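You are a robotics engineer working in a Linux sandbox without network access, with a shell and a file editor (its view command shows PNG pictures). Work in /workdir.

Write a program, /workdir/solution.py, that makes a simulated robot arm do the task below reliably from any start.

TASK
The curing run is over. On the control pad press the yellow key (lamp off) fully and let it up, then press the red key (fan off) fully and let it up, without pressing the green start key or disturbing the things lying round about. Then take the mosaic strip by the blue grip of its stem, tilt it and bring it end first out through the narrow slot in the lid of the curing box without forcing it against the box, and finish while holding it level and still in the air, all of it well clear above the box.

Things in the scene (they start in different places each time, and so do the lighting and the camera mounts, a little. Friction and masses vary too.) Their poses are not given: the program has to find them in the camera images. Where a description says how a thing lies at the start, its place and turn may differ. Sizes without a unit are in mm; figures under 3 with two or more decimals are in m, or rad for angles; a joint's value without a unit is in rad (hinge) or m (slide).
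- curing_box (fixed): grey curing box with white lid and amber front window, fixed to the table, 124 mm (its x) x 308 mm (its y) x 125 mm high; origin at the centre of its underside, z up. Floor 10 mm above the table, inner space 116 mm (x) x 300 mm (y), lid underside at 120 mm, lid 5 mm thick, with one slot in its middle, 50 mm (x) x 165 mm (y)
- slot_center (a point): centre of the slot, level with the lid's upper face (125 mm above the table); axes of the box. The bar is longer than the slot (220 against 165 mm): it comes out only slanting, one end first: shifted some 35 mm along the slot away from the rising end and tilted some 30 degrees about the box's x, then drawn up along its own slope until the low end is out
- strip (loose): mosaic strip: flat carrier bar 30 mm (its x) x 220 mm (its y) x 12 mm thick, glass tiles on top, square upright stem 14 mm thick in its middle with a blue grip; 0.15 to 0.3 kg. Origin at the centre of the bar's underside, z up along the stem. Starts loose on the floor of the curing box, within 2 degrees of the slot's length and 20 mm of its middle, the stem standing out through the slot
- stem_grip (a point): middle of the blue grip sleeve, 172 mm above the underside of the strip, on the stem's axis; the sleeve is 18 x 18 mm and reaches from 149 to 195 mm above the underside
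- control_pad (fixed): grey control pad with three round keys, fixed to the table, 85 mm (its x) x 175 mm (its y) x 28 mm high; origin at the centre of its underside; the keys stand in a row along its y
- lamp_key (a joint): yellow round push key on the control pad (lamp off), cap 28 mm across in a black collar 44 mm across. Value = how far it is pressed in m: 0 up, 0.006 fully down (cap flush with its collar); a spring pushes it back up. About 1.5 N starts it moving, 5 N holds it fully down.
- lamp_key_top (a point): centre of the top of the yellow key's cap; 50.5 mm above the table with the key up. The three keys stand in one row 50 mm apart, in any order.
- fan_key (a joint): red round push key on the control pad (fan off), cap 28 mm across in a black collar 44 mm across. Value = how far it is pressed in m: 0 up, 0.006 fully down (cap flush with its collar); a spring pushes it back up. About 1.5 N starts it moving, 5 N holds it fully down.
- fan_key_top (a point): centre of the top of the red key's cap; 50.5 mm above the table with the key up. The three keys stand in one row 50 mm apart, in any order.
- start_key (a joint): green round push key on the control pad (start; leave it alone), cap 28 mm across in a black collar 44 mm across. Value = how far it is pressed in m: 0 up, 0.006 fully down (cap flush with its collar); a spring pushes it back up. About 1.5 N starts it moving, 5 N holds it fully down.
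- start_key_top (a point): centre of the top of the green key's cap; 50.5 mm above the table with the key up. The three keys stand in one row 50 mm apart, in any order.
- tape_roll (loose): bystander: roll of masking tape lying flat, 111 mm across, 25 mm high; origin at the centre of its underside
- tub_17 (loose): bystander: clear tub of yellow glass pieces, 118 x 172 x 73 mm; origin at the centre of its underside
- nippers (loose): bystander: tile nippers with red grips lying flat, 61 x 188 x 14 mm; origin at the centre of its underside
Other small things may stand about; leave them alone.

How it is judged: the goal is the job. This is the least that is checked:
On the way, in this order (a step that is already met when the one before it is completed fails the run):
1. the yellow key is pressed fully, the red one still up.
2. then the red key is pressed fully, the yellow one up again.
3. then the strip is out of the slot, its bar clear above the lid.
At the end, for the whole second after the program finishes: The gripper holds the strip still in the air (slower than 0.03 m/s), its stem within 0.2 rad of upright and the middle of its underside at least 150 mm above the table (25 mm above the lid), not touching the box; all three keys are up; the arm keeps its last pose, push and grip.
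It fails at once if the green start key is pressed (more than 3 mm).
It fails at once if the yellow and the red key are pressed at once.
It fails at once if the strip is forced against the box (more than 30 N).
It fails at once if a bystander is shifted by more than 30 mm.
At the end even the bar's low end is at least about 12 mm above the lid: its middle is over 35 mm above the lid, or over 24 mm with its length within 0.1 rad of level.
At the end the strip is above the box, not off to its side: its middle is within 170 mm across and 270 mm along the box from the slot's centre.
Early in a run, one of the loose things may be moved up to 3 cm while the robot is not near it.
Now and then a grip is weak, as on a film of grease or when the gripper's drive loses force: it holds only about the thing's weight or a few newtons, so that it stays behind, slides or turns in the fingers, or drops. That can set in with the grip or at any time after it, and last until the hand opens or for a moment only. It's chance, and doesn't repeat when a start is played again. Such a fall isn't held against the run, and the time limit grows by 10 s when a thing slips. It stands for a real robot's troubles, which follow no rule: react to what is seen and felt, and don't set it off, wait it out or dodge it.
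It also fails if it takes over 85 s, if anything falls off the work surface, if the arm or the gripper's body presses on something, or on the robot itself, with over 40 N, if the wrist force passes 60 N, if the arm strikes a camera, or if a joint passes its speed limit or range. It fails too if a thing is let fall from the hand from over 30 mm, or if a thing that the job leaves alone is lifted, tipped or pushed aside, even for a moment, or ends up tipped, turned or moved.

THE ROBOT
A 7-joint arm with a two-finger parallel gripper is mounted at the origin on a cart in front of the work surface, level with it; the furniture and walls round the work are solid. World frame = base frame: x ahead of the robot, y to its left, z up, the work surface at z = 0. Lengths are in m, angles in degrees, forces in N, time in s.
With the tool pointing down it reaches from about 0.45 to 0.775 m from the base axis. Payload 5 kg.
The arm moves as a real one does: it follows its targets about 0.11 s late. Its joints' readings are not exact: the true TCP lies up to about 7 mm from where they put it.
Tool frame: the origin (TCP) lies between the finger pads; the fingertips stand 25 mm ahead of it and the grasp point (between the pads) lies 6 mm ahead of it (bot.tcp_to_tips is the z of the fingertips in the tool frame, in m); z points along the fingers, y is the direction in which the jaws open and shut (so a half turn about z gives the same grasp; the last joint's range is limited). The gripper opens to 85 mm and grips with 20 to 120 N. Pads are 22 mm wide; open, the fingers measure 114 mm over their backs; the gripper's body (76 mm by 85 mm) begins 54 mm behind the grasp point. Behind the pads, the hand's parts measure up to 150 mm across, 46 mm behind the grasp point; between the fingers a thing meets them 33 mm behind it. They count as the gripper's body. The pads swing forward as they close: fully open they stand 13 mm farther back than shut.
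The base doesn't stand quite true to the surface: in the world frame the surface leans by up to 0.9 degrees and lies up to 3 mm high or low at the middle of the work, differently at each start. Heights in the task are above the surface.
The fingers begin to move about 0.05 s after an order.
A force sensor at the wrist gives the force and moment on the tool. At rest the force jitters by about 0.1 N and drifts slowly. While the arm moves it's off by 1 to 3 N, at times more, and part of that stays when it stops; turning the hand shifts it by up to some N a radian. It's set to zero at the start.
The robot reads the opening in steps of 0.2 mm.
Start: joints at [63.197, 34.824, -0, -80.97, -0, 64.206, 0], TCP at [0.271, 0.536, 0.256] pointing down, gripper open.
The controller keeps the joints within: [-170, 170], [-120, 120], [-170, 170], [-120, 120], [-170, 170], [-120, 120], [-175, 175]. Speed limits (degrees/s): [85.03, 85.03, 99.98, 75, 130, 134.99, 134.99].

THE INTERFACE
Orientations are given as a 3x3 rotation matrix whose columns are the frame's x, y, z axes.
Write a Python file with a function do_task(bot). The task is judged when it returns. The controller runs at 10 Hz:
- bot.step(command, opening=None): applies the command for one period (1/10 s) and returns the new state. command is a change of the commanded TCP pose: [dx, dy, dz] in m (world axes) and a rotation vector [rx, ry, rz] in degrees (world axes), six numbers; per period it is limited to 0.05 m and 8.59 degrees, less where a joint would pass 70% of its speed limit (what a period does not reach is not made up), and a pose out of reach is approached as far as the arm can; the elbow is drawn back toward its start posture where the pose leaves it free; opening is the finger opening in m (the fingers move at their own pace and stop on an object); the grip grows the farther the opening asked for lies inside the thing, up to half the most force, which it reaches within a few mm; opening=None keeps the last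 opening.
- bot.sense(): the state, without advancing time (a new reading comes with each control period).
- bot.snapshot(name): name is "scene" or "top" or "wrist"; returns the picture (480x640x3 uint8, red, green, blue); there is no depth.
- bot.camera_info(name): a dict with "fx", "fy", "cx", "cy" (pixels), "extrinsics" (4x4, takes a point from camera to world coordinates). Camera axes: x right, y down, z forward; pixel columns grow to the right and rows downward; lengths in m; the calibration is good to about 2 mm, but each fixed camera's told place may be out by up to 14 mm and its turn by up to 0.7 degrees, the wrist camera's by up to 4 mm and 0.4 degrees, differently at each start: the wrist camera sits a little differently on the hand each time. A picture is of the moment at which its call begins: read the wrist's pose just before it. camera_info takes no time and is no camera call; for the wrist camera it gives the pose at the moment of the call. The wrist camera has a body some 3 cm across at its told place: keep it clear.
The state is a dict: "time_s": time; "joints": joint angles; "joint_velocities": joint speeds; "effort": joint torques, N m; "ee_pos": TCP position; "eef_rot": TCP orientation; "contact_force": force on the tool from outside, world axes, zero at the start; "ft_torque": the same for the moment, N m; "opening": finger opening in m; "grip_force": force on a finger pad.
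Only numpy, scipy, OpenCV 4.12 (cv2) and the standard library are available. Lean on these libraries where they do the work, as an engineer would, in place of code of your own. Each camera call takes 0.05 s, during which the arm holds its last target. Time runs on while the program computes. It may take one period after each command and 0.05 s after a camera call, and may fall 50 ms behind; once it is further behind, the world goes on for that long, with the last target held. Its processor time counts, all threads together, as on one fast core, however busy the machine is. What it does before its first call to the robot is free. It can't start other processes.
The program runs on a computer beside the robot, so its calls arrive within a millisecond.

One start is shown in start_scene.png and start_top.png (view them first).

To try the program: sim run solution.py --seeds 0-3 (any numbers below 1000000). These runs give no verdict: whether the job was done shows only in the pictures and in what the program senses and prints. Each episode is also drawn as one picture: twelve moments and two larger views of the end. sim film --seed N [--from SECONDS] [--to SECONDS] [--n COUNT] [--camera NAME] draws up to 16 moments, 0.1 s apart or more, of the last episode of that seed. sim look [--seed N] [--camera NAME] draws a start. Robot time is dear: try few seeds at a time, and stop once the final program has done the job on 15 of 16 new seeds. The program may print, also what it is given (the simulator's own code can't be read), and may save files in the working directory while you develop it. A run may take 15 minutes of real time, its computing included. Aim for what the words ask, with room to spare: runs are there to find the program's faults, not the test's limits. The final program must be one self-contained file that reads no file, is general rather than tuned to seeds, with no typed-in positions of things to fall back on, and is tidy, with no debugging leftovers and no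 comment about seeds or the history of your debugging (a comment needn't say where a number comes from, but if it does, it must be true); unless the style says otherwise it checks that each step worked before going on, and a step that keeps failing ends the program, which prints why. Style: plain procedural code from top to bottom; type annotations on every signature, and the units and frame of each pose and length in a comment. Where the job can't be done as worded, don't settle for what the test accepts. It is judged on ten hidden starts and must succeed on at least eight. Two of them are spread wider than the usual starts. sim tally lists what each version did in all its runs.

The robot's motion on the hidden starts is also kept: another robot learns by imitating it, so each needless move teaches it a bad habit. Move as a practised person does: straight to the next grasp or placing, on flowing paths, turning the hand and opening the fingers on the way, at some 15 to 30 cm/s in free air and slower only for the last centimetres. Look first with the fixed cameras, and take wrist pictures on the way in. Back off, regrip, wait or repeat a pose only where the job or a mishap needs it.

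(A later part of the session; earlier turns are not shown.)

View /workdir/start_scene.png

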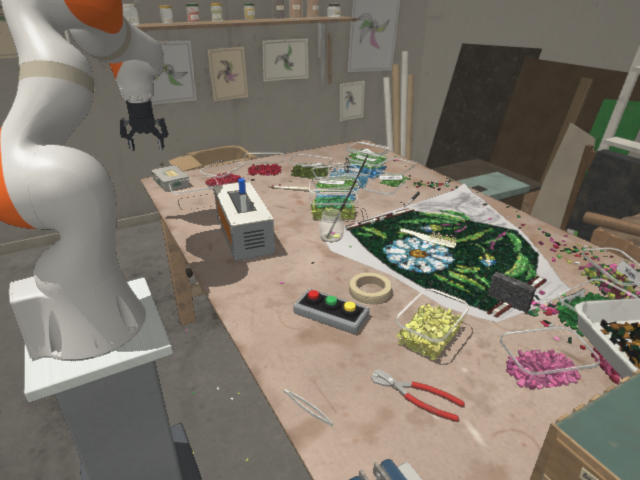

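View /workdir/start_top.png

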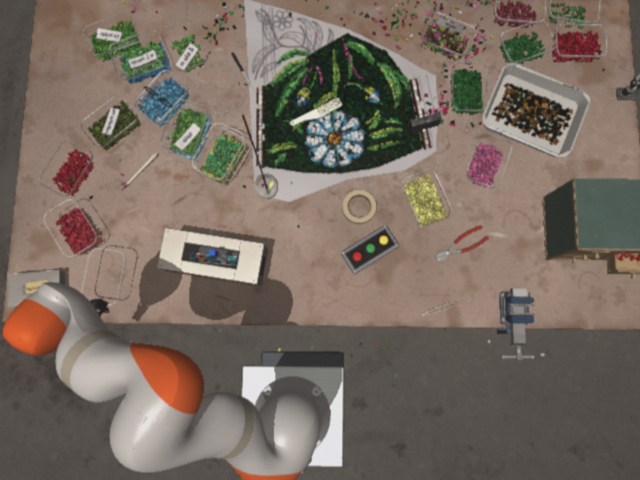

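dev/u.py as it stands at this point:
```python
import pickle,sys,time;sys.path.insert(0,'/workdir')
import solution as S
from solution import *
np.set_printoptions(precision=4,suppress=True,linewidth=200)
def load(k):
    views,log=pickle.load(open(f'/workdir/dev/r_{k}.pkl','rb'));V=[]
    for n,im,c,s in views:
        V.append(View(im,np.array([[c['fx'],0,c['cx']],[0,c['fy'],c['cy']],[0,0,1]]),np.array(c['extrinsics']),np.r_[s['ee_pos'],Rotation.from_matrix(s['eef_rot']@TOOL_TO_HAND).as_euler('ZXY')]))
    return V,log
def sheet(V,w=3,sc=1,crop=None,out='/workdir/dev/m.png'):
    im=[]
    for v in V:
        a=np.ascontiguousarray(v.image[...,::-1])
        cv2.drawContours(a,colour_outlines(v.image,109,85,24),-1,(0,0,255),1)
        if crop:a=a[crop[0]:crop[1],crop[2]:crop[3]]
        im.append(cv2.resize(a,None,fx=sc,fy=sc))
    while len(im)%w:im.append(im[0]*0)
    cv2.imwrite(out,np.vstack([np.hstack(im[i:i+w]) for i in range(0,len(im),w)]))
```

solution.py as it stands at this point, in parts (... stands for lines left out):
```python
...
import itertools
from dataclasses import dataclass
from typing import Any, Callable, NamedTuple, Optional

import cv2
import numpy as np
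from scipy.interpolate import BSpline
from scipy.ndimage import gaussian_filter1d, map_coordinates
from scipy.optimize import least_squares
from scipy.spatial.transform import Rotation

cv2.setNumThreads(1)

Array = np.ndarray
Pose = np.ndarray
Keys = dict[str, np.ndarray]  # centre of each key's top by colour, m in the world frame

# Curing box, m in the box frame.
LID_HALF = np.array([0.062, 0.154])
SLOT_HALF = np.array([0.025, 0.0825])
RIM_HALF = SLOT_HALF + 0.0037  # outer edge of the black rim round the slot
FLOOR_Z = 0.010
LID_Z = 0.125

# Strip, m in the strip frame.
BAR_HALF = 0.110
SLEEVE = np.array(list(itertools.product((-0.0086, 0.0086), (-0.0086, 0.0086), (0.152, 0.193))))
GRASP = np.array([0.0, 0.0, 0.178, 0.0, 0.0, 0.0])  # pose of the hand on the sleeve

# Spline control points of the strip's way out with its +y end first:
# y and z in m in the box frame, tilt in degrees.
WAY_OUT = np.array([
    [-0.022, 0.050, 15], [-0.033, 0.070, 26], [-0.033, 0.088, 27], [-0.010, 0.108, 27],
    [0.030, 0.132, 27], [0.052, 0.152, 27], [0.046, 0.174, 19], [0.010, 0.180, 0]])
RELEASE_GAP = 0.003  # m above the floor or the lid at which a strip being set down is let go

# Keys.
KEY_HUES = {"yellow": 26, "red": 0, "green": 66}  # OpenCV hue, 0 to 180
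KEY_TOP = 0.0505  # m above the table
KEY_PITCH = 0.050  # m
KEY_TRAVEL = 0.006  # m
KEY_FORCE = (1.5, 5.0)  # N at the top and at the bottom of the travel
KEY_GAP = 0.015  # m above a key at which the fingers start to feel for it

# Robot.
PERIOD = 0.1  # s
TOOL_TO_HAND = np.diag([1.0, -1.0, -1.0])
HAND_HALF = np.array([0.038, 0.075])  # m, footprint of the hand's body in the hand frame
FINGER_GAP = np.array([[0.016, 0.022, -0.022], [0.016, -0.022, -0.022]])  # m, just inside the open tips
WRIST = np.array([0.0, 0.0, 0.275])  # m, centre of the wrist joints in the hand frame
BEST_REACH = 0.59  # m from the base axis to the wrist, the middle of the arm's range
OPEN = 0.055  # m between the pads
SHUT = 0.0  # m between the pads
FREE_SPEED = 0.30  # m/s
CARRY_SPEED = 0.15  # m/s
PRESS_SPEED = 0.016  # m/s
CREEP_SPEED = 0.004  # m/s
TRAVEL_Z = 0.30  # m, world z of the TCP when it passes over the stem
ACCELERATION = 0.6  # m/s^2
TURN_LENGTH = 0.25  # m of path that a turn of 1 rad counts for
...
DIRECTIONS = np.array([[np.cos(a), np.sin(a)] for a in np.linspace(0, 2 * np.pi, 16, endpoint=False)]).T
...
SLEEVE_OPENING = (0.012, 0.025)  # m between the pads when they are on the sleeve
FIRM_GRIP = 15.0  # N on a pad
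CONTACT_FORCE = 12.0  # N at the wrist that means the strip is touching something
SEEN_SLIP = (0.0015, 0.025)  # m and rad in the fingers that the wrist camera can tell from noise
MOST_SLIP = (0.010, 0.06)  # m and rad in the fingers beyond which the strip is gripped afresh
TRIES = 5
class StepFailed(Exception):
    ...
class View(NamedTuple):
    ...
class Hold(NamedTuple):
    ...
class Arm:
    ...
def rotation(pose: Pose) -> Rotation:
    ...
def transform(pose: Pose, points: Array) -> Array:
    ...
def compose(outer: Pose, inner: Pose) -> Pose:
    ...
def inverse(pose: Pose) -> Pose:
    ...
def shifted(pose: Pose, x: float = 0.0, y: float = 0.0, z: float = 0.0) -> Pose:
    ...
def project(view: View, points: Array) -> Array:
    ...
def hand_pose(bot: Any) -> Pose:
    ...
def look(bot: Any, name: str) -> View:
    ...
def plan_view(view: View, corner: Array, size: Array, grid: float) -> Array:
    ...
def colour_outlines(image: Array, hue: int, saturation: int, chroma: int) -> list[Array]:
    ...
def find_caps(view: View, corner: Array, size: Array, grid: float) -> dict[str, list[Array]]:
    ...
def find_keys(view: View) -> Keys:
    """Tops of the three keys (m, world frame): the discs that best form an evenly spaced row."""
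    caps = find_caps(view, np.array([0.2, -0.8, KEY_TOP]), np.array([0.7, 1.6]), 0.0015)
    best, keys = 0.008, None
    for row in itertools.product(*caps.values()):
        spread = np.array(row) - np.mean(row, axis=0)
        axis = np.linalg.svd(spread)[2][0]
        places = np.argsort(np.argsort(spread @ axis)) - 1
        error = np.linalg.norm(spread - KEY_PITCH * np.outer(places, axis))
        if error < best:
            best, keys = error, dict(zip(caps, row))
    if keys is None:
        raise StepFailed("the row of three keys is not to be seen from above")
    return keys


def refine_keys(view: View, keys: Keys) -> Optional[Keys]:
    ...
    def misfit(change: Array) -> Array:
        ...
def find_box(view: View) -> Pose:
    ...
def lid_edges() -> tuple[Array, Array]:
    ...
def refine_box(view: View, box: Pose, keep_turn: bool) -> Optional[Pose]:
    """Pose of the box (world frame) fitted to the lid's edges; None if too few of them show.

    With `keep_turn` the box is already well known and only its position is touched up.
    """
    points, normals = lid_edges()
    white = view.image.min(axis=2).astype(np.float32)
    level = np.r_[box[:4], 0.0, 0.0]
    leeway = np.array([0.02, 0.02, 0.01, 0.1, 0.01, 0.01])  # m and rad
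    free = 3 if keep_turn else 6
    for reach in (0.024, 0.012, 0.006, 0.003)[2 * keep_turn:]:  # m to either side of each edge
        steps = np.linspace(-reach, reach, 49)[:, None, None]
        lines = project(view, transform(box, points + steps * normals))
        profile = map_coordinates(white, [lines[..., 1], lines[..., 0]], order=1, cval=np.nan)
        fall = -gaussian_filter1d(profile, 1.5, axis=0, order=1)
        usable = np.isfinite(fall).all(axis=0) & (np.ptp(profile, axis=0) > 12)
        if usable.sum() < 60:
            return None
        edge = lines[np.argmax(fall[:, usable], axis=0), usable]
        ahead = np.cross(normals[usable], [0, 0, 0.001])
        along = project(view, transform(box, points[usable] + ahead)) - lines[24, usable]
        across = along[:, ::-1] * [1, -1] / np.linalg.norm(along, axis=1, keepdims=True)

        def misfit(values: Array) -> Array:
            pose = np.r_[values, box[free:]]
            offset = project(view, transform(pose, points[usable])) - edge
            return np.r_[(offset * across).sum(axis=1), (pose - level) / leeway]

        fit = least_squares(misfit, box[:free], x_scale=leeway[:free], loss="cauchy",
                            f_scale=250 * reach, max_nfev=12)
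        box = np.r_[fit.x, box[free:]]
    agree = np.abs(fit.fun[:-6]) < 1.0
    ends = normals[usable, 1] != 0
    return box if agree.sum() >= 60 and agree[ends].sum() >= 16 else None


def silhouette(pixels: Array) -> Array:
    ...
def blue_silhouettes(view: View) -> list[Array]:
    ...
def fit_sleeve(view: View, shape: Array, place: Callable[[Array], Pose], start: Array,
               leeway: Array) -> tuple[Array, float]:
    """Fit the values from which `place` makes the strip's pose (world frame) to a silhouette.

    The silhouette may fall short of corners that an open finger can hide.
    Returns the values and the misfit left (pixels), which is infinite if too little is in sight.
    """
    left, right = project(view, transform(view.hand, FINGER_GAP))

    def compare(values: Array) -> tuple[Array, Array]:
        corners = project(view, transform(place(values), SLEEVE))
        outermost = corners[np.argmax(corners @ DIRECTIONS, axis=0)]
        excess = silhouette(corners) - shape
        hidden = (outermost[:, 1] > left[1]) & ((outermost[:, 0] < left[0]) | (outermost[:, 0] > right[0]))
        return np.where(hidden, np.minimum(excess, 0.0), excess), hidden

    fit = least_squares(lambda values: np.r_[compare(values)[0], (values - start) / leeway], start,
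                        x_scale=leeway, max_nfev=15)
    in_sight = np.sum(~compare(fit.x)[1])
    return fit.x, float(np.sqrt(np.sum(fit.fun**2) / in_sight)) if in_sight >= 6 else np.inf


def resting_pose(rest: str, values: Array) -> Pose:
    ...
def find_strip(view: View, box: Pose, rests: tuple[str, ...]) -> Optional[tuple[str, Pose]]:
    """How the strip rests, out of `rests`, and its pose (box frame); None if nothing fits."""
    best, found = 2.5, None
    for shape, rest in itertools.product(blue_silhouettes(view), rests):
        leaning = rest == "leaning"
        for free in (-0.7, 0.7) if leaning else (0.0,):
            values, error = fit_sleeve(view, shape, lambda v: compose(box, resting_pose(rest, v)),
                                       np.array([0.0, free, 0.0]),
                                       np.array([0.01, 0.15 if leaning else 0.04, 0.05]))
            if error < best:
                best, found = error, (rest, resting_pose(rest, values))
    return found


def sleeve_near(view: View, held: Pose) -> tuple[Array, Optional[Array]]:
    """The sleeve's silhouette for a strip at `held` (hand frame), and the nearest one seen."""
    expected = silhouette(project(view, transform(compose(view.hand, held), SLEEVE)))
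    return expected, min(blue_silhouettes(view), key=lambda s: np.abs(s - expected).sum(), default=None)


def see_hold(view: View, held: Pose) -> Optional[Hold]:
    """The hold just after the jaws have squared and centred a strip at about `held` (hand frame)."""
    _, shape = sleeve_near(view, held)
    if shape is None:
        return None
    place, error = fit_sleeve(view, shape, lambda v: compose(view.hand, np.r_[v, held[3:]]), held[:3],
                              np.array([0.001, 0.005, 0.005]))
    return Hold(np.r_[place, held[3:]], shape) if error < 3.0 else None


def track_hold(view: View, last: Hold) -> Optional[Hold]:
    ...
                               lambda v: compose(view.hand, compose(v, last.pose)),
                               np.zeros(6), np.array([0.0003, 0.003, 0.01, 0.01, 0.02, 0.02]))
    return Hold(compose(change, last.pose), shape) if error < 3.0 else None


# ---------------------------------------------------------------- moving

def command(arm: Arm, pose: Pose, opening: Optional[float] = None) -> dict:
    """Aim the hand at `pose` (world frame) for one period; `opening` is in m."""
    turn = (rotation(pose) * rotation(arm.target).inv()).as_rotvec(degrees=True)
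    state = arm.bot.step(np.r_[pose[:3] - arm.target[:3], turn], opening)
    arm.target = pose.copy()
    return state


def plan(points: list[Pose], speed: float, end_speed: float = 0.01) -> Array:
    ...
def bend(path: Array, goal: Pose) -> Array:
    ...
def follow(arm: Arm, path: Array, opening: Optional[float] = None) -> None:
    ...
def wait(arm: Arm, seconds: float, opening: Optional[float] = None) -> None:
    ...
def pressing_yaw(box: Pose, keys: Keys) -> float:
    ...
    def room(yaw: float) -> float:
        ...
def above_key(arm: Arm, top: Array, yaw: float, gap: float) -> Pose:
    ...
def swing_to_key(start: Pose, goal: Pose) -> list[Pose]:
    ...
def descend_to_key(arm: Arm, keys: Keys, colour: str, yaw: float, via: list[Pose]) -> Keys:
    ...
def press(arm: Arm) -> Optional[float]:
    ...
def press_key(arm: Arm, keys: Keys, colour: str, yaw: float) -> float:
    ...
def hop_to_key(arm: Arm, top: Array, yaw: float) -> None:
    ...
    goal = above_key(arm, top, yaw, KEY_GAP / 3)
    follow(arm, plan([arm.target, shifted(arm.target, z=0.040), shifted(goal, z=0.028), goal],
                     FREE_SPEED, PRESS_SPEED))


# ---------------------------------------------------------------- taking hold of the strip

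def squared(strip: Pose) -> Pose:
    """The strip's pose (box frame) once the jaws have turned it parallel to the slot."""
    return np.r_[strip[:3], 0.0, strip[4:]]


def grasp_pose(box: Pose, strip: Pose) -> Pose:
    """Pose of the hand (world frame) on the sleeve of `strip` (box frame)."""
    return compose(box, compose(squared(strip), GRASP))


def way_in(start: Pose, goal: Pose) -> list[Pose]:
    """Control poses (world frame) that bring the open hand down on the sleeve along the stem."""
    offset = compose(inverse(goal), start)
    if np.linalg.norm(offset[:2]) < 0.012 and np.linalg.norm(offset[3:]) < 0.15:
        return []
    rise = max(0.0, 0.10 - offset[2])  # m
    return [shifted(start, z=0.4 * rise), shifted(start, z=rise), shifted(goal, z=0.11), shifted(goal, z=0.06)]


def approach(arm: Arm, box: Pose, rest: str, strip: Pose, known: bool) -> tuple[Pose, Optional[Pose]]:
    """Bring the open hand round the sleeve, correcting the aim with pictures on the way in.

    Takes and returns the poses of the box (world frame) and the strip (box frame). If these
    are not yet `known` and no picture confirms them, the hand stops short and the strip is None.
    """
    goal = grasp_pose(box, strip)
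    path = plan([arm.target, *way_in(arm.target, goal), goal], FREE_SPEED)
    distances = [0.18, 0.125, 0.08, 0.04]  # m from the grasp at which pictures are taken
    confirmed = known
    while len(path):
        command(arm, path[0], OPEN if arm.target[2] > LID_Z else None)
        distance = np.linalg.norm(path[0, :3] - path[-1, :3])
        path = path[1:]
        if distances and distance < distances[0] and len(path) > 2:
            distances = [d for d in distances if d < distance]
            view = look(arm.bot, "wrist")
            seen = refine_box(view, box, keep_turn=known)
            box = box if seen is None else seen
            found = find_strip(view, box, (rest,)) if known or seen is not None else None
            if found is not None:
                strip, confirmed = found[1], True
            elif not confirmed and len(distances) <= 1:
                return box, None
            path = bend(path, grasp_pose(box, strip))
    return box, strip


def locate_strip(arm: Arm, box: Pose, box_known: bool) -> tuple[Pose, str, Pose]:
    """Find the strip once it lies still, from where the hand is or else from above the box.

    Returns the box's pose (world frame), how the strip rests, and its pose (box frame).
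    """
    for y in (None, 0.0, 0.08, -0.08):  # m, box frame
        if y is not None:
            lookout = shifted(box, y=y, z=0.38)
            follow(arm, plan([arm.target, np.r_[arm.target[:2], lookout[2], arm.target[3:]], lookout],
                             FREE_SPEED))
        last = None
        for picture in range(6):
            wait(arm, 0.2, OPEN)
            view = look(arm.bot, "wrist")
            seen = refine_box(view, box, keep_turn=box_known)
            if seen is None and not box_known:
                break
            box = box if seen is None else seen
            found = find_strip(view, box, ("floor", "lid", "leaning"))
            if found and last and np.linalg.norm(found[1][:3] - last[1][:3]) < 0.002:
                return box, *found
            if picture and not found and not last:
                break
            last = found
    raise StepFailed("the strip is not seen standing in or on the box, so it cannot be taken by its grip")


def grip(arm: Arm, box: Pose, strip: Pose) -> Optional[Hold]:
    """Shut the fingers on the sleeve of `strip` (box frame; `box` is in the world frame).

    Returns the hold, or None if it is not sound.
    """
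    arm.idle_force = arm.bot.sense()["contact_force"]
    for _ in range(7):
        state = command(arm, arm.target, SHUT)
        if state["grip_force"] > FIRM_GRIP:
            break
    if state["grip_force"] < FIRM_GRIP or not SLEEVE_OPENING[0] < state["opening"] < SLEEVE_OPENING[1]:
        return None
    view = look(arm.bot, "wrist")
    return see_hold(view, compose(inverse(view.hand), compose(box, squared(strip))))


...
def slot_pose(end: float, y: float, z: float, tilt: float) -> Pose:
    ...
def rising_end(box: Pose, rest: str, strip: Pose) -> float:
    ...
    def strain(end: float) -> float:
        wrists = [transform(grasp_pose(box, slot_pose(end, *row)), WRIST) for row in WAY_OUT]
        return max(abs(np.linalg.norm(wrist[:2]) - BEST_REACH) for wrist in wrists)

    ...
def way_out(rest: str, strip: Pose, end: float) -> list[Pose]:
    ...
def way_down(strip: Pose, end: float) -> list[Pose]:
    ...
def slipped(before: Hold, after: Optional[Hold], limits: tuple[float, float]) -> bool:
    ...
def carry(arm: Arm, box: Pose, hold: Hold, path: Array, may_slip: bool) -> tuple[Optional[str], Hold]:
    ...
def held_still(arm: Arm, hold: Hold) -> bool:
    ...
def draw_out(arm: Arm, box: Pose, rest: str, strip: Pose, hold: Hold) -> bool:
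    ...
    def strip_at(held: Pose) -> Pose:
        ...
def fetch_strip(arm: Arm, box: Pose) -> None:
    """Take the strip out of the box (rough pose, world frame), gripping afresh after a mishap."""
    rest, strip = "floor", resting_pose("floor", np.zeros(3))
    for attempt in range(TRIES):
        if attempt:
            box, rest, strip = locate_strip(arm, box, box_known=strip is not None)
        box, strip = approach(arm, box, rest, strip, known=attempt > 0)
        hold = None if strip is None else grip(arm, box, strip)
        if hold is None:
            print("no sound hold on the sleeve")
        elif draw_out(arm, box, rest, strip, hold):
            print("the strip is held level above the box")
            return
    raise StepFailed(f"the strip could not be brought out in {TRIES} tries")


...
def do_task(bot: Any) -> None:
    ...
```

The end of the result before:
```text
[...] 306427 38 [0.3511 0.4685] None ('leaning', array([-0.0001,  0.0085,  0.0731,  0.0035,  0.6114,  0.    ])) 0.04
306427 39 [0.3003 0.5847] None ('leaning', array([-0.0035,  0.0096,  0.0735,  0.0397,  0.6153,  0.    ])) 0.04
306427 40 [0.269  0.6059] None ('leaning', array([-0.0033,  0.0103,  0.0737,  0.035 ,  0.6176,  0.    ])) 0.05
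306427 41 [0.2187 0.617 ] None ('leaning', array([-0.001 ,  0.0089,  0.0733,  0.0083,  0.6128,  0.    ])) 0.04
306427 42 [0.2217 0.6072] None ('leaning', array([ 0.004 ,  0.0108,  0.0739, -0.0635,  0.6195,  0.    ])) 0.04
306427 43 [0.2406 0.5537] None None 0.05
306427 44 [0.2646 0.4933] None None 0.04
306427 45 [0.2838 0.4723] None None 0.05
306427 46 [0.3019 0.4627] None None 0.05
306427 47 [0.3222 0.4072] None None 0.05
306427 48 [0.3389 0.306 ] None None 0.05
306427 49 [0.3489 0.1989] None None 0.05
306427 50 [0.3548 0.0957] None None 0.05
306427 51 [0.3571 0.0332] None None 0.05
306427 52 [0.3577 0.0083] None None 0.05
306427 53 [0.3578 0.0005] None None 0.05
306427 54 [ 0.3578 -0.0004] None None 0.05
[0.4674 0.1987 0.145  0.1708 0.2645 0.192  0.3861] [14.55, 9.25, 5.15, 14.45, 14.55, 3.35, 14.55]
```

```bash
cd /workdir; python3 - <<'E'
s=open('solution.py').read()
def rep(a,b):
    global s
    assert s.count(a)>=1,a
    s=s.replace(a,b)
rep("np.array([0.01, 0.15 if leaning else 0.04, 0.05]))","np.array([0.01, 0.15, 0.005] if leaning else [0.01, 0.04, 0.03]))")
rep("BEST_REACH = 0.59  # m from the base axis to the wrist, the middle of the arm's range","SHOULDER = np.array([0.0, 0.0, 0.36])  # m, world frame\nBEST_REACH = 0.59  # m from the shoulder to the wrist with the elbow neither folded nor stretched")
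rep("np.linalg.norm(wrist[:2])","np.linalg.norm(wrist - SHOULDER)")
open('solution.py','w').write(s)
E
cd dev; cat > t6.py <<'E'
from u import *
out=[]
for k,b,I in (('265057',[0.5417,0.1461,0.0044,-0.4505,0.0098,-0.0207],(4,5,6)),('253538',[0.4303,0.0812,-0.0059,-0.4928,-0.0035,-0.0146],(4,5,6,7))):
    V,log=load(k);b=np.array(b)
    for i in I:
        v=V[i];bb=refine_box(v,b,False)
        r=[(fit_sleeve(v,sh,lambda q:compose(bb,resting_pose('floor',q)),np.zeros(3),np.array([.01,.04,.03])),sh) for sh in blue_silhouettes(v)]
        (q,e),sh=min(r,key=lambda a:a[0][1]);C=project(v,transform(compose(bb,resting_pose('floor',q)),SLEEVE));print(bb,q,e,(silhouette(C)-sh).round(1),project(v,transform(v.hand,FINGER_GAP)).ravel())
E
python3 t6.py
python3 - <<'E'
s=open('mc.py').read()
s=s.replace("    R.append(","    RT.append(np.r_[rates(p1),rates(p2),rates(p3)])\n    R.append(").replace("arm=Arm(","""def rates(path):
    W=np.array([transform(p,WRIST) for p in path])-SHOULDER;d=np.clip(np.linalg.norm(W,axis=1),0,.819);q4=np.arccos((d*d-.42**2-.16)/.336);q1=np.arctan2(W[:,1],W[:,0])
    return np.degrees([np.abs(np.diff(q1)).max()/85,np.abs(np.diff(q4)).max()/75])*10
RT=[]
arm=Arm(""")+"print(np.percentile(RT,[50,90,98,100],axis=0).round(2))"
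open('mc.py','w').write(s)
E
python3 mc.py
```

```text
[ 0.5418  0.1444  0.0041 -0.4467  0.0086 -0.0168] [0.0027 0.0106 0.0001] inf [ 2.4  7.2 18.  13.6  4.8  4.   2.6  0.1  0.5  1.4 -0.   0.3 -0.   1.5  1.7  0.9] [289.3508 267.826  387.7079 267.7886]
[ 0.5411  0.1455  0.0043 -0.4468  0.0078 -0.0115] [0.0026 0.0104 0.0002] inf [ 0.7  0.4  3.5  5.1  5.8 12.8  8.7  3.1 -0.   1.3  0.5  0.5 -0.   1.   1.2  0.7] [289.3535 267.8235 387.7105 267.7862]
[ 0.541   0.1464  0.0043 -0.4502  0.0119 -0.0114] [0.0021 0.0115 0.0047] 0.4209235990940504 [-0.1  5.8 17.3  9.3  0.3  0.9  1.3  0.9 -0.4  0.6  0.4 -0.2 -0.3  0.1  0.4 -0.5] [289.3451 267.8268 387.7025 267.7888]
[ 0.4489  0.0522  0.0185 -0.5054  0.0354 -0.1556] [ 0.0097 -0.0008 -0.0007] inf [ 2.4  4.7 21.7 19.7 10.4  9.3  6.8  3.   3.6  0.8  2.7  1.8 -0.1  0.8  0.8 -0. ] [289.3526 267.8252 387.7101 267.7879]
[ 0.4319  0.0804 -0.0037 -0.4936  0.0015 -0.0213] [ 0.0008 -0.0114 -0.0128] inf [ 0.5  1.3  3.3  3.1 -0.7  1.3  3.6  2.4  1.2  2.   0.7  0.  -0.7  0.   0.3 -0. ] [289.3479 267.8276 387.7052 267.79  ]
[ 0.4314  0.0817 -0.0047 -0.4968  0.0018 -0.0222] [ 0.0015 -0.0117 -0.0001] inf [-1.6  3.   2.6  1.5 -0.6  6.9 13.7  9.3 -0.  -1.2  0.1 -0.  -1.2  0.7  0.8 -0.4] [289.3524 267.8276 387.7092 267.7905]
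[ 0.4303  0.0812 -0.0059 -0.4926 -0.0037 -0.0146] [ 0.0014 -0.0124 -0.0568] 1.1229052511584403 [-1.9  1.3  1.3  0.3 -0.8  0.4  1.3  1.3 -0.9 -0.3  0.6  0.7 -0.1  1.   1.4  0.5] [289.3549 267.8247 387.7123 267.7879]
box1 stem1 box2 stem2 reach1 reach2 reach3 n1 n2 dyaw j7speed j7 end
[[  0.023   0.048   0.021   0.018   0.428   0.621   0.437   0.512   0.398   0.543  35.     26.    -65.     22.794  13.094  -1.   ]
 [  0.035   0.05    0.026   0.018   0.465   0.621   0.472   0.535   0.435   0.583  36.98   26.98    0.     23.681  15.362  -1.   ]
 [  0.13    0.072   0.108   0.03    0.555   0.622   0.545   0.637   0.537   0.668  43.     32.      0.     28.553  32.239   1.   ]
 [  0.153   0.163   0.112   0.035   0.579   0.71    0.64    0.721   0.679   0.762  49.     39.     10.1    33.904  71.68    1.   ]
 [  0.163   0.185   0.112   0.036   0.584   0.739   0.648   0.742   0.704   0.792  50.     40.     65.     42.682  93.64    1.   ]]
0.02666666666666667
[[0.37 0.2  0.37 0.26 0.3  0.32]
 [0.39 0.26 0.41 0.41 0.34 0.6 ]
 [0.4  0.35 0.43 0.48 0.36 0.81]
 [0.41 0.43 0.45 0.61 0.4  1.12]]
```

```bash
cd /workdir; python3 - <<'E'
s=open('solution.py').read()
def rep(a,b):
    global s
    assert s.count(a)>=1,a
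    s=s.replace(a,b)
rep("return np.where(hidden, np.minimum(excess, 0.0), excess), hidden","hidden &= excess > 2.0\n        return np.where(hidden, 2.0, excess), hidden")
rep('''    in_sight = np.sum(~compare(fit.x)[1])
    return fit.x, float(np.sqrt(np.sum(fit.fun**2) / in_sight)) if in_sight >= 6 else np.inf''','''    too_hidden = compare(fit.x)[1].sum() > len(shape) / 2
    return fit.x, np.inf if too_hidden else float(np.sqrt(np.sum(fit.fun**2) / len(shape)))''')
rep('''    free = 3 if keep_turn else 6
    for reach in (0.024, 0.012, 0.006, 0.003)[2 * keep_turn:]:  # m to either side of each edge
''','''    # Each pass: how far to search on either side of an edge (m), and how many of the pose's values to fit.
    passes = ((0.006, 3), (0.003, 3)) if keep_turn else ((0.024, 4), (0.012, 4), (0.006, 6), (0.003, 6))
    for reach, free in passes:
''')
rep('''    return box if agree.sum() >= 60 and agree[ends].sum() >= 16 else None''','''    on_table = abs(box[2]) < 0.02 and np.abs(box[4:]).max() < 0.04
    return box if on_table and agree.sum() >= 60 and agree[ends].sum() >= 16 else None''')
a=s.index('def command'); b=s.index('def plan(')
s=s[:a]+'''def elbow_angle(hand: Pose) -> float:
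    """The elbow's bend (rad) with the hand at this pose (world frame)."""
    reach = np.linalg.norm(transform(hand, WRIST) - SHOULDER)
    return float(np.arccos(min(1.0, (reach**2 - UPPER_ARM**2 - FOREARM**2) / (2 * UPPER_ARM * FOREARM))))


def command(arm: Arm, pose: Pose, opening: Optional[float] = None) -> dict:
    """Aim the hand at `pose` (world frame) in one period, or more if the elbow could not keep up.

    `opening` is in m. Returns the robot's state.
    """
    periods = 1 + int(abs(elbow_angle(pose) - elbow_angle(arm.target)) / (ELBOW_SPEED * PERIOD))
    turn = (rotation(pose) * rotation(arm.target).inv()).as_rotvec(degrees=True)
    for _ in range(periods):
        state = arm.bot.step(np.r_[pose[:3] - arm.target[:3], turn] / periods, opening)
    arm.target = pose.copy()
    return state


'''+s[b:]
rep("BEST_REACH =","UPPER_ARM, FOREARM = 0.42, 0.40  # m\nELBOW_SPEED = 0.85  # rad/s, a little under what the controller allows\nBEST_REACH =")
open('solution.py','w').write(s)
E
cd dev; python3 t6.py | cut -c1-130; cat > t7.py <<'E'
from u import *
import glob
# bar and slot overlay: where does the bar really pass across the slot?
for k in ('275757','299470','253538','291459','265057','309174'):
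    V,log=load(k);b0=find_box(V[0]);kr=find_keys(V[0]);kk=refine_keys(V[2],kr);b0[:3]+=kk['red']-kr['red']
    print(k)
    for v in V[4:8]:
        bb=refine_box(v,b0,False);print('  ',bb,bb is not None and find_strip(v,bb,('floor',)))
E
python3 t7.py
```

```text
[ 0.5419  0.1443  0.0042 -0.4465  0.0083 -0.0173] [0.002  0.0107 0.0027] 1.4332303197499505 [ 2.5  7.5 18.7 14.5  5.8  5.   3.3  0
[ 0.5411  0.1456  0.0043 -0.4469  0.0081 -0.0113] [ 0.0019  0.0107 -0.0051] 1.298466814368006 [ 0.4  0.5  3.9  5.8  6.6 13.6  9.5 
[ 0.541   0.1465  0.0043 -0.4502  0.0122 -0.0113] [0.0023 0.0113 0.0054] 0.9692022856612043 [ 0.2  6.  17.4  9.1  0.   0.5  0.8  0
[ 0.4297  0.0807 -0.005  -0.4956  0.0006 -0.0036] [-0.0003 -0.0106 -0.0214] 1.143711563056668 [ 0.5  3.6 12.7  9.5  0.6 -0.5 -0.7 
[ 0.4319  0.0804 -0.0036 -0.4935  0.0014 -0.0218] [ 0.0017 -0.0106 -0.0072] 1.4243120371637084 [-0.6 -0.1  1.6  1.6 -1.8  0.9  3.9
[ 0.4314  0.0816 -0.0046 -0.4966  0.0016 -0.0225] [ 0.0019 -0.0111 -0.0364] 1.3148331996504858 [-2.   1.7  1.5  0.8 -0.7  6.5 14. 
[ 0.4303  0.0812 -0.0059 -0.4926 -0.0037 -0.0148] [ 0.0014 -0.0124 -0.0568] 1.1226761432370966 [-1.9  1.3  1.3  0.3 -0.8  0.4  1.3
275757
   [ 0.4527  0.3144  0.0013  0.6081  0.0017 -0.0021] ('floor', array([ 0.0022, -0.0023,  0.01  ,  0.0101,  0.    ,  0.    ]))
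   [ 0.4538  0.3152  0.0016  0.6096 -0.0053 -0.015 ] ('floor', array([ 0.0026, -0.0033,  0.01  , -0.0096,  0.    ,  0.    ]))
   [ 0.4528  0.3151  0.0015  0.6102 -0.007  -0.0119] ('floor', array([ 0.0031, -0.0045,  0.01  ,  0.0041,  0.    ,  0.    ]))
   [ 0.4517  0.3142  0.0015  0.6094 -0.0058 -0.0052] ('floor', array([ 0.0026, -0.0049,  0.01  ,  0.0046,  0.    ,  0.    ]))
299470
   [ 0.5763  0.0399  0.0043 -0.3725  0.0038 -0.0208] ('floor', array([ 0.0018, -0.0149,  0.01  ,  0.0108,  0.    ,  0.    ]))
   [ 0.5746  0.042   0.0029 -0.3702  0.003  -0.0045] ('floor', array([ 0.0007, -0.0154,  0.01  ,  0.0204,  0.    ,  0.    ]))
   [ 0.5738  0.0431  0.0018 -0.3702  0.0041  0.0011] ('floor', array([ 0.0005, -0.0151,  0.01  ,  0.0247,  0.    ,  0.    ]))
   [ 0.5735  0.0434  0.0016 -0.3709  0.0075  0.0016] ('floor', array([ 0.0003, -0.0149,  0.01  , -0.0228,  0.    ,  0.    ]))
253538
   [ 0.4298  0.0807 -0.005  -0.4958  0.0009 -0.0046] ('floor', array([-0.0003, -0.0106,  0.01  , -0.0213,  0.    ,  0.    ]))
   [ 0.4319  0.0805 -0.0038 -0.4941  0.0025 -0.0214] ('floor', array([ 0.0017, -0.0104,  0.01  , -0.0073,  0.    ,  0.    ]))
   [ 0.4314  0.0816 -0.0046 -0.4966  0.0023 -0.0223] ('floor', array([ 0.0019, -0.011 ,  0.01  , -0.0368,  0.    ,  0.    ]))
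   [ 0.4303  0.0812 -0.0059 -0.4927 -0.0035 -0.0145] ('floor', array([ 0.0014, -0.0124,  0.01  , -0.0569,  0.    ,  0.    ]))
291459
   [ 0.5992  0.2013  0.0031 -0.2702  0.0007 -0.0197] ('floor', array([-0.0014, -0.012 ,  0.01  ,  0.0059,  0.    ,  0.    ]))
   [ 0.5977  0.2026  0.0019 -0.2699  0.0002 -0.0082] ('floor', array([-0.0024, -0.0124,  0.01  ,  0.0226,  0.    ,  0.    ]))
   [ 0.597   0.2032  0.001  -0.2696  0.0023 -0.0045] ('floor', array([-0.0025, -0.0124,  0.01  ,  0.002 ,  0.    ,  0.    ]))
   [ 0.5969  0.2033  0.0004 -0.2705  0.0053 -0.0063] ('floor', array([-0.0027, -0.0123,  0.01  , -0.0225,  0.    ,  0.    ]))
265057
   [ 0.5419  0.1444  0.0041 -0.4468  0.009  -0.0174] ('floor', array([0.0019, 0.0108, 0.01  , 0.0027, 0.    , 0.    ]))
   [ 0.541   0.1456  0.0043 -0.447   0.0088 -0.0106] ('floor', array([ 0.0019,  0.0108,  0.01  , -0.0048,  0.    ,  0.    ]))
   [ 0.541   0.1465  0.0043 -0.4503  0.012  -0.0111] ('floor', array([0.0023, 0.0113, 0.01  , 0.0054, 0.    , 0.    ]))
   [ 0.5415  0.1464  0.0043 -0.4504  0.0127 -0.0161] ('floor', array([0.0025, 0.0114, 0.01  , 0.0086, 0.    , 0.    ]))
309174
   [ 0.5708  0.1467  0.0029 -0.2035 -0.0007 -0.0071] ('floor', array([-0.0005, -0.0032,  0.01  , -0.0012,  0.    ,  0.    ]))
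   [ 0.5695  0.1481  0.0018 -0.2034 -0.0002  0.0012] ('floor', array([-0.001 , -0.0032,  0.01  ,  0.0043,  0.    ,  0.    ]))
   [ 0.5691  0.1487  0.0013 -0.2036  0.0029  0.0015] ('floor', array([-0.0012, -0.0031,  0.01  ,  0.0044,  0.    ,  0.    ]))
   [ 0.5689  0.1486  0.0012 -0.2032  0.0032  0.0011] ('floor', array([-0.0013, -0.0032,  0.01  ,  0.0046,  0.    ,  0.    ]))
```

```bash
cd /workdir; python3 - <<'E'
s=open('solution.py').read()
def rep(a,b):
    global s
    assert s.count(a)>=1,a
    s=s.replace(a,b)
a=s.index('def approach'); b=s.index('def locate_strip')
s=s[:a]+'''def approach(arm: Arm, box: Pose, rest: str, strip: Pose, again: bool) -> tuple[Pose, Optional[Pose]]:
    """Bring the open hand round the sleeve, correcting the aim with pictures on the way in.

    Takes and returns the poses of the box (world frame) and the strip (box frame); `again` says
    that they come from `locate_strip`. If the pictures do not bear the strip's pose out, the hand
    stops short and the strip is None.
    """
    goal = grasp_pose(box, strip)
    via = way_in(arm.target, goal)
    path = plan([arm.target, *via, goal], FREE_SPEED)
    distances = [0.18, 0.125, 0.08, 0.04]  # m from the grasp at which pictures are taken
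    confirmed = again and not via
    while len(path):
        nearing = np.linalg.norm(path[0, :3] - path[-1, :3]) < np.linalg.norm(arm.target[:3] - path[-1, :3])
        command(arm, path[0], OPEN if arm.target[2] > LID_Z else None)
        distance = np.linalg.norm(path[0, :3] - path[-1, :3])
        path = path[1:]
        if nearing and distances and distance < distances[0] and len(path) > 2:
            distances = [d for d in distances if d < distance]
            view = look(arm.bot, "wrist")
            seen = refine_box(view, box, keep_turn=again)
            box = box if seen is None else seen
            found = find_strip(view, box, RESTS if again else (rest,))
            if found and (again or seen is not None):
                strip, confirmed = found[1], found[0] == rest
            if (found and found[0] != rest) or (not confirmed and len(distances) <= 1):
                return box, None
            path = bend(path, grasp_pose(box, strip))
    return box, strip


'''+s[b:]
rep('find_strip(view, box, ("floor", "lid", "leaning"))','find_strip(view, box, RESTS)')
rep('''
# Spline control''','''RESTS = ("floor", "lid", "leaning")  # the ways in which it can stand in or on the box

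# Spline control''')
rep("box_known=strip is not None)","box_known=attempt > 1 or strip is not None)")
rep("known=attempt > 0)","again=attempt > 0)")
open('solution.py','w').write(s)
E
cd dev; cat > t8.py <<'E'
from u import *
ims=[]
for k,b,h,o in (('253538',[0.4303,0.0812,-0.0059,-0.4928,-0.0035,-0.0146],[-0.0001,-0.0017,-0.1752,0,0,0],0),('299470',[0.5735,0.0434,0.0016,-0.3709,0.0074,0.0016],[-0.0004,0.0018,-0.1769,0,0,0],0),('275757',[0.4517,0.3142,0.0014,0.6096,-0.0062,-0.0048],[-0.001,0.0006,-0.1773,0,0,0],0)):
    V,_=load(k);b=np.array(b);h=np.array(h,float)
    for i in (13,16):
        v=V[i];a=cv2.resize(np.ascontiguousarray(v.image[...,::-1]),None,fx=2.5,fy=2.5,interpolation=cv2.INTER_CUBIC)
        def R(p,x,y,z,c):cv2.polylines(a,[((project(v,transform(p,np.array([[x,y,z],[x,-y,z],[-x,-y,z],[-x,y,z]])))+.5)*2.5).round().astype('int32')],True,c,1)
        R(b,*RIM_HALF,.125,(0,0,255));R(compose(v.hand,h),.015,.11,.012,(255,0,255));ims.append(a[400:750,400:1200])
cv2.imwrite('m.png',np.vstack([np.hstack(ims[i:i+2]) for i in (0,2,4)]))
E
python3 t8.py
```

View /workdir/dev/m.png

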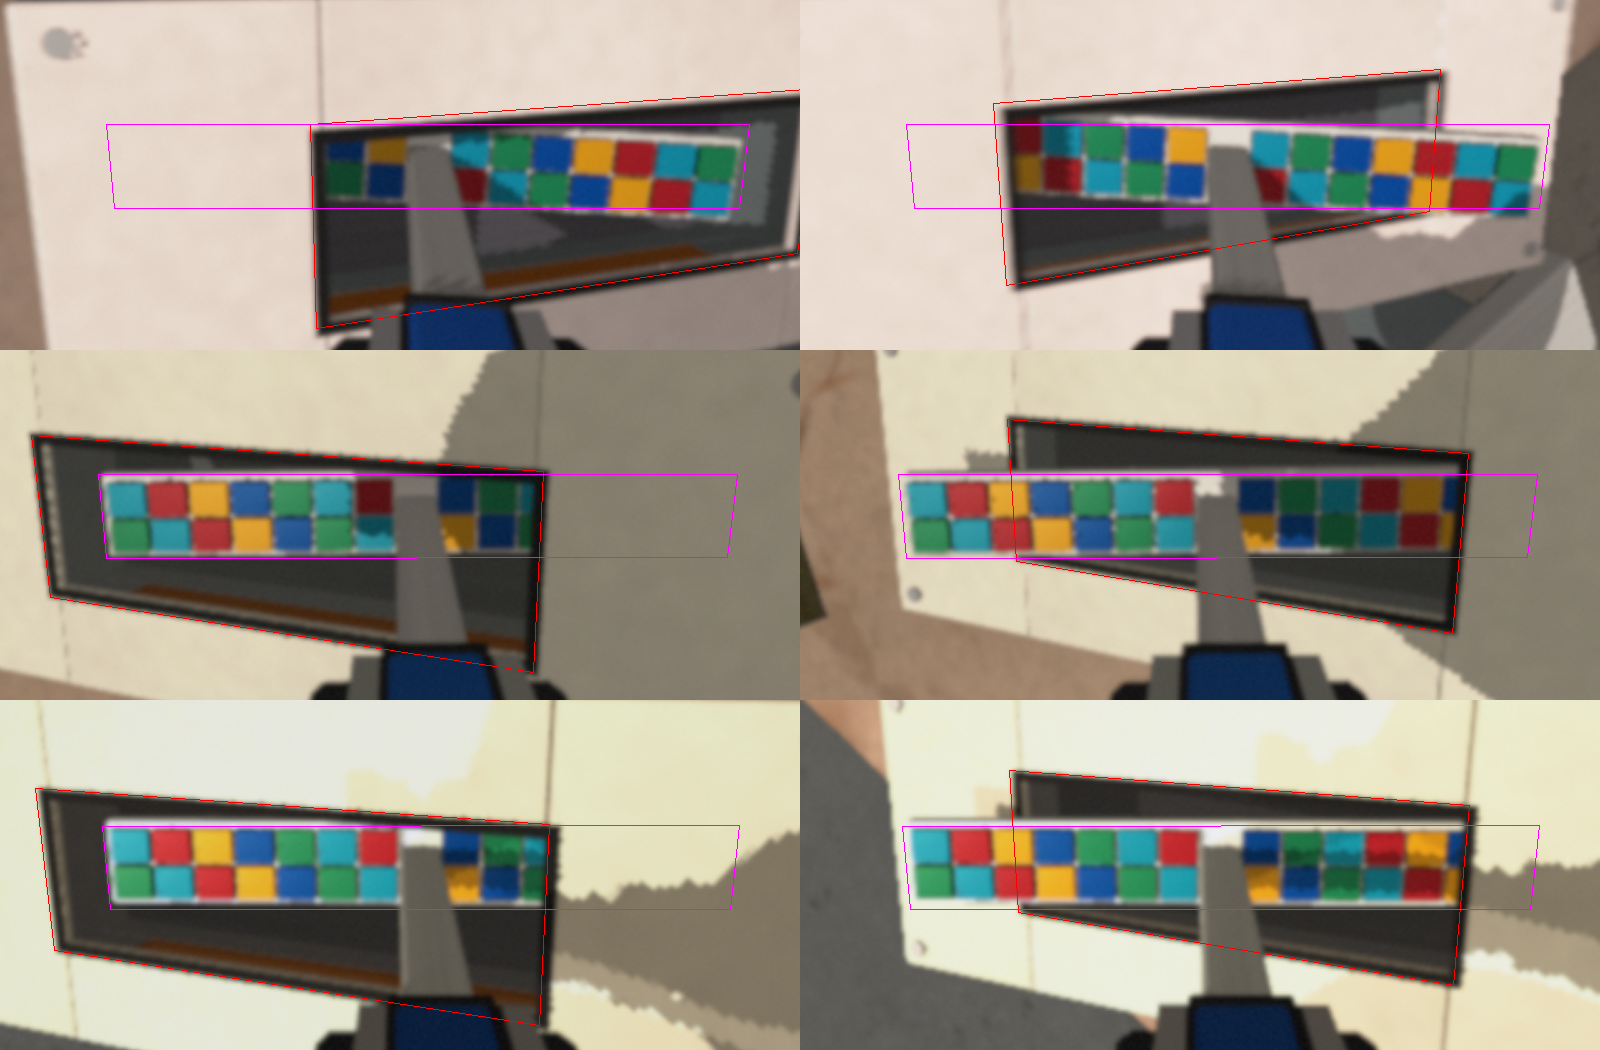

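```bash
cd /workdir; python3 - <<'E'
s=open('solution.py').read()
def rep(a,b):
    global s
    assert s.count(a)>=1,a
    s=s.replace(a,b)
rep('''def sleeve_near(''','''def sight_bar(view: View, frame: Pose, strip: Pose) -> Optional[Pose]:
    """The strip's pose, turned about its grip to agree with the edge of the tiles on its bar.

    Both poses are in `frame`, itself in the world frame. None if too little of the edge shows.
    """
    across, along = np.linspace(0.016, -0.016, 65), np.linspace(-0.1, 0.1, 51)  # m
    spots = TILE_EDGE + np.stack(np.broadcast_arrays(across[:, None], along, 0.0), axis=-1)
    pixels = project(view, transform(compose(frame, strip), spots)).astype(np.float32)
    _, s, v = cv2.split(cv2.cvtColor(cv2.remap(view.image, pixels, None, cv2.INTER_LINEAR), cv2.COLOR_RGB2HSV))
    tiled = (s > 100) & (v > 50)
    usable = (tiled.sum(axis=0) >= 5) & ~tiled[-3:].any(axis=0)
    if usable.sum() < 15:
        return None
    edge = across[::-1][np.argmax(tiled[::-1, usable], axis=0)]
    slope, offset = siegelslopes(edge, along[usable])
    on_line = along[usable][np.abs(edge - offset - slope * along[usable]) < 0.001]
    if len(on_line) < 15 or np.ptp(on_line) < 0.1:
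        return None
    turn = np.array([0.0, 0.0, 0.0, -slope, 0.0, -offset / (GRASP[2] - TILE_EDGE[2])])
    return compose(compose(strip, GRASP), compose(turn, inverse(GRASP)))


def sleeve_near(''')
rep("from scipy.spatial.transform import Rotation\n","from scipy.spatial.transform import Rotation\nfrom scipy.stats import siegelslopes\n")
rep("SLEEVE = np","TILE_EDGE = np.array([-0.014, 0.0, 0.013])  # middle of the tiles' edge away from the wrist camera\nSLEEVE = np")
rep('''    """The hold just after the jaws have squared and centred a strip at about `held` (hand frame)."""''','''    """The hold just after the jaws have closed on a strip at about `held` (hand frame)."""''')
rep('''    return Hold(np.r_[place, held[3:]], shape) if error < 3.0 else None
''','''    if error > 3.0:
        return None
    pose = np.r_[place, held[3:]]
    sighted = sight_bar(view, view.hand, pose)
    return Hold(pose if sighted is None else sighted, shape)
''')
a=s.index('def squared'); b=s.index('def way_in')
s=s[:a]+'''def grasp_pose(box: Pose, strip: Pose) -> Pose:
    """Pose of the hand (world frame) on the sleeve of `strip` (box frame)."""
    return compose(box, compose(strip, GRASP))


'''+s[b:]
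rep("squared(strip)","strip")
rep('''            if error < best:
                best, found = error, (rest, resting_pose(rest, values))
    return found''','''            if error < best:
                best, found = error, (rest, resting_pose(rest, values * [1, 1, 0]))
    if found is None:
        return None
    sighted = sight_bar(view, box, found[1])
    return found if sighted is None else (found[0], sighted)''')
rep('''    """How the strip rests, out of `rests`, and its pose (box frame); None if nothing fits."""''','''    """How the strip rests, out of `rests`, and its pose (box frame); None if nothing fits.

    The sleeve gives its place. It is too small to give the yaw, which comes from the bar.
    """''')
rep("np.linalg.norm(found[1][:3] - last[1][:3]) < 0.002","np.linalg.norm(found[1][1:3] - last[1][1:3]) < 0.002")
open('solution.py','w').write(s)
E
cd dev; cat > t9.py <<'E'
from u import *
for k,b,h in (('253538',[0.4303,0.0812,-0.0059,-0.4928,-0.0035,-0.0146],[-0.0001,-0.0017,-0.1752,0,0,0]),('299470',[0.5735,0.0434,0.0016,-0.3709,0.0074,0.0016],[-0.0004,0.0018,-0.1769,0,0,0]),('275757',[0.4517,0.3142,0.0014,0.6096,-0.0062,-0.0048],[-0.001,0.0006,-0.1773,0,0,0]),('291459',[0.5969,0.2033,0.0004,-0.2704,0.0055,-0.0062],[-0.0003,0.0017,-0.1766,0,0,0]),('309174',[0.5689,0.1486,0.0011,-0.2031,0.0026,0.0012],[-.0002,.0019,-.1772,0,0,0])):
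    V,log=load(k);b=np.array(b);h=np.array(h,float);print(k,log[-1][0]['opening'])
    for v in V[4:8]:
        bb=refine_box(v,b,False);print('  A',find_strip(v,bb,('floor',)))
    for i in (8,9,10,12,16):print('  H',sight_bar(V[i],V[i].hand,h))
V,_=load('306427');b=np.array([0.5434,0.2025,-0.0002,0.0812,-0.0005,-0.0025])
for i in (4,5,6,7,8,9,21,24,25,26,37,40,41):print(find_strip(V[i],refine_box(V[i],b,True),RESTS))
E
python3 t9.py
```

```text
253538 0.017556
  A ('floor', array([-0.0003, -0.0106,  0.01  , -0.    ,  0.    ,  0.    ]))
  A ('floor', array([ 0.0017, -0.0106,  0.01  , -0.    ,  0.    ,  0.    ]))
  A ('floor', array([ 0.0032, -0.0112,  0.01  , -0.0938,  0.    , -0.0072]))
  A ('floor', array([ 0.0034, -0.0126,  0.01  , -0.0864,  0.    , -0.0113]))
  H [ 0.0026 -0.0018 -0.1752 -0.0539  0.     -0.015 ]
  H [ 0.0026 -0.0019 -0.1752 -0.057   0.     -0.0151]
  H [ 0.0026 -0.0019 -0.1752 -0.0576  0.     -0.015 ]
  H [ 0.0027 -0.0019 -0.1752 -0.0588  0.     -0.0157]
  H [ 0.0026 -0.0018 -0.1752 -0.0547  0.     -0.015 ]
299470 0.017248
  A ('floor', array([ 0.0018, -0.0149,  0.01  ,  0.    ,  0.    ,  0.    ]))
  A ('floor', array([ 0.0026, -0.0153,  0.01  ,  0.019 ,  0.    , -0.0107]))
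  A ('floor', array([ 0.0029, -0.015 ,  0.01  ,  0.0211,  0.    , -0.0138]))
  A ('floor', array([ 0.0028, -0.0149,  0.01  ,  0.0192,  0.    , -0.0139]))
  H [ 0.0025  0.0018 -0.1769  0.0084  0.     -0.0161]
  H [ 0.0025  0.0018 -0.1769  0.0089  0.     -0.0165]
  H [ 0.0024  0.0018 -0.1769  0.0071  0.     -0.0158]
  H [ 0.0026  0.0018 -0.1769  0.0089  0.     -0.0168]
  H [ 0.0024  0.0018 -0.1769  0.0081  0.     -0.0159]
275757 0.017248
  A ('floor', array([ 0.0022, -0.0023,  0.01  ,  0.    ,  0.    ,  0.    ]))
  A ('floor', array([ 0.005 , -0.0033,  0.01  , -0.0194,  0.    , -0.0141]))
  A ('floor', array([ 0.0044, -0.0045,  0.01  , -0.0065,  0.    , -0.0075]))
  A ('floor', array([ 0.0049, -0.005 ,  0.01  , -0.0088,  0.    , -0.0134]))
  H [ 0.0022  0.0006 -0.1773 -0.      0.     -0.0182]
  H [ 0.0021  0.0006 -0.1773 -0.005   0.     -0.0172]
  H [ 0.0021  0.0006 -0.1773 -0.005   0.     -0.0173]
  H [ 0.0022  0.0006 -0.1773 -0.      0.     -0.0182]
  H [ 0.0022  0.0006 -0.1773 -0.0071  0.     -0.018 ]
291459 0.017248
  A ('floor', array([-0.0014, -0.0119,  0.01  ,  0.    ,  0.    ,  0.    ]))
  A ('floor', array([-0.0006, -0.0123,  0.01  ,  0.0176,  0.    , -0.0099]))
  A ('floor', array([-0.0007, -0.0123,  0.01  ,  0.019 , -0.    , -0.0105]))
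  A ('floor', array([-0.0009, -0.0123,  0.01  ,  0.0179,  0.    , -0.0104]))
  H [ 0.0018  0.0017 -0.1766  0.0063  0.     -0.0118]
  H [ 0.0017  0.0017 -0.1766  0.0096  0.     -0.0114]
  H [ 0.0017  0.0017 -0.1766  0.0104  0.     -0.011 ]
  H [ 0.0018  0.0017 -0.1766  0.0105  0.     -0.0117]
  H [ 0.0015  0.0017 -0.1766  0.0068  0.     -0.0099]
309174 0.017402
  A ('floor', array([ 0.0005, -0.0031,  0.01  ,  0.002 ,  0.    , -0.0057]))
  A ('floor', array([ 0.0017, -0.0032,  0.01  , -0.    ,  0.    , -0.0152]))
  A ('floor', array([ 0.0015, -0.0031,  0.01  , -0.    ,  0.    , -0.0152]))
  A ('floor', array([ 0.0011, -0.0032,  0.01  , -0.0032,  0.    , -0.0137]))
  H [ 0.003   0.0019 -0.1772 -0.      0.     -0.0182]
  H [ 0.003   0.0019 -0.1772 -0.      0.     -0.0182]
  H [ 0.003   0.0019 -0.1772 -0.      0.     -0.0182]
  H [ 0.003   0.0019 -0.1772 -0.      0.     -0.0182]
  H [ 0.003   0.0019 -0.1772 -0.      0.     -0.0182]
('leaning', array([ 0.0044,  0.0101,  0.0737,  0.0017,  0.617 , -0.0226]))
('leaning', array([ 0.0045,  0.0102,  0.0737, -0.    ,  0.6172, -0.0212]))
('leaning', array([ 0.004 ,  0.012 ,  0.0743,  0.    ,  0.6238, -0.0182]))
('leaning', array([ 0.0042,  0.0134,  0.0748, -0.    ,  0.6293, -0.0212]))
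('leaning', array([ 0.0039,  0.014 ,  0.075 ,  0.    ,  0.6314, -0.0212]))
('leaning', array([ 0.0039,  0.0119,  0.0743,  0.0047,  0.6236, -0.0227]))
('leaning', array([ 0.003 ,  0.0026,  0.0714,  0.0072,  0.5915, -0.0258]))
('leaning', array([ 0.0028,  0.0062,  0.0725,  0.    ,  0.6034, -0.0212]))
('leaning', array([ 0.0025,  0.0067,  0.0726,  0.    ,  0.6053, -0.0212]))
('leaning', array([ 0.0021,  0.0046,  0.072 ,  0.    ,  0.598 , -0.0182]))
('leaning', array([ 0.0039,  0.0069,  0.0727, -0.    ,  0.6059, -0.0212]))
('leaning', array([ 0.0038,  0.0106,  0.0738,  0.    ,  0.6187, -0.0212]))
('leaning', array([ 0.0032,  0.0089,  0.0733, -0.    ,  0.6129, -0.0182]))
```

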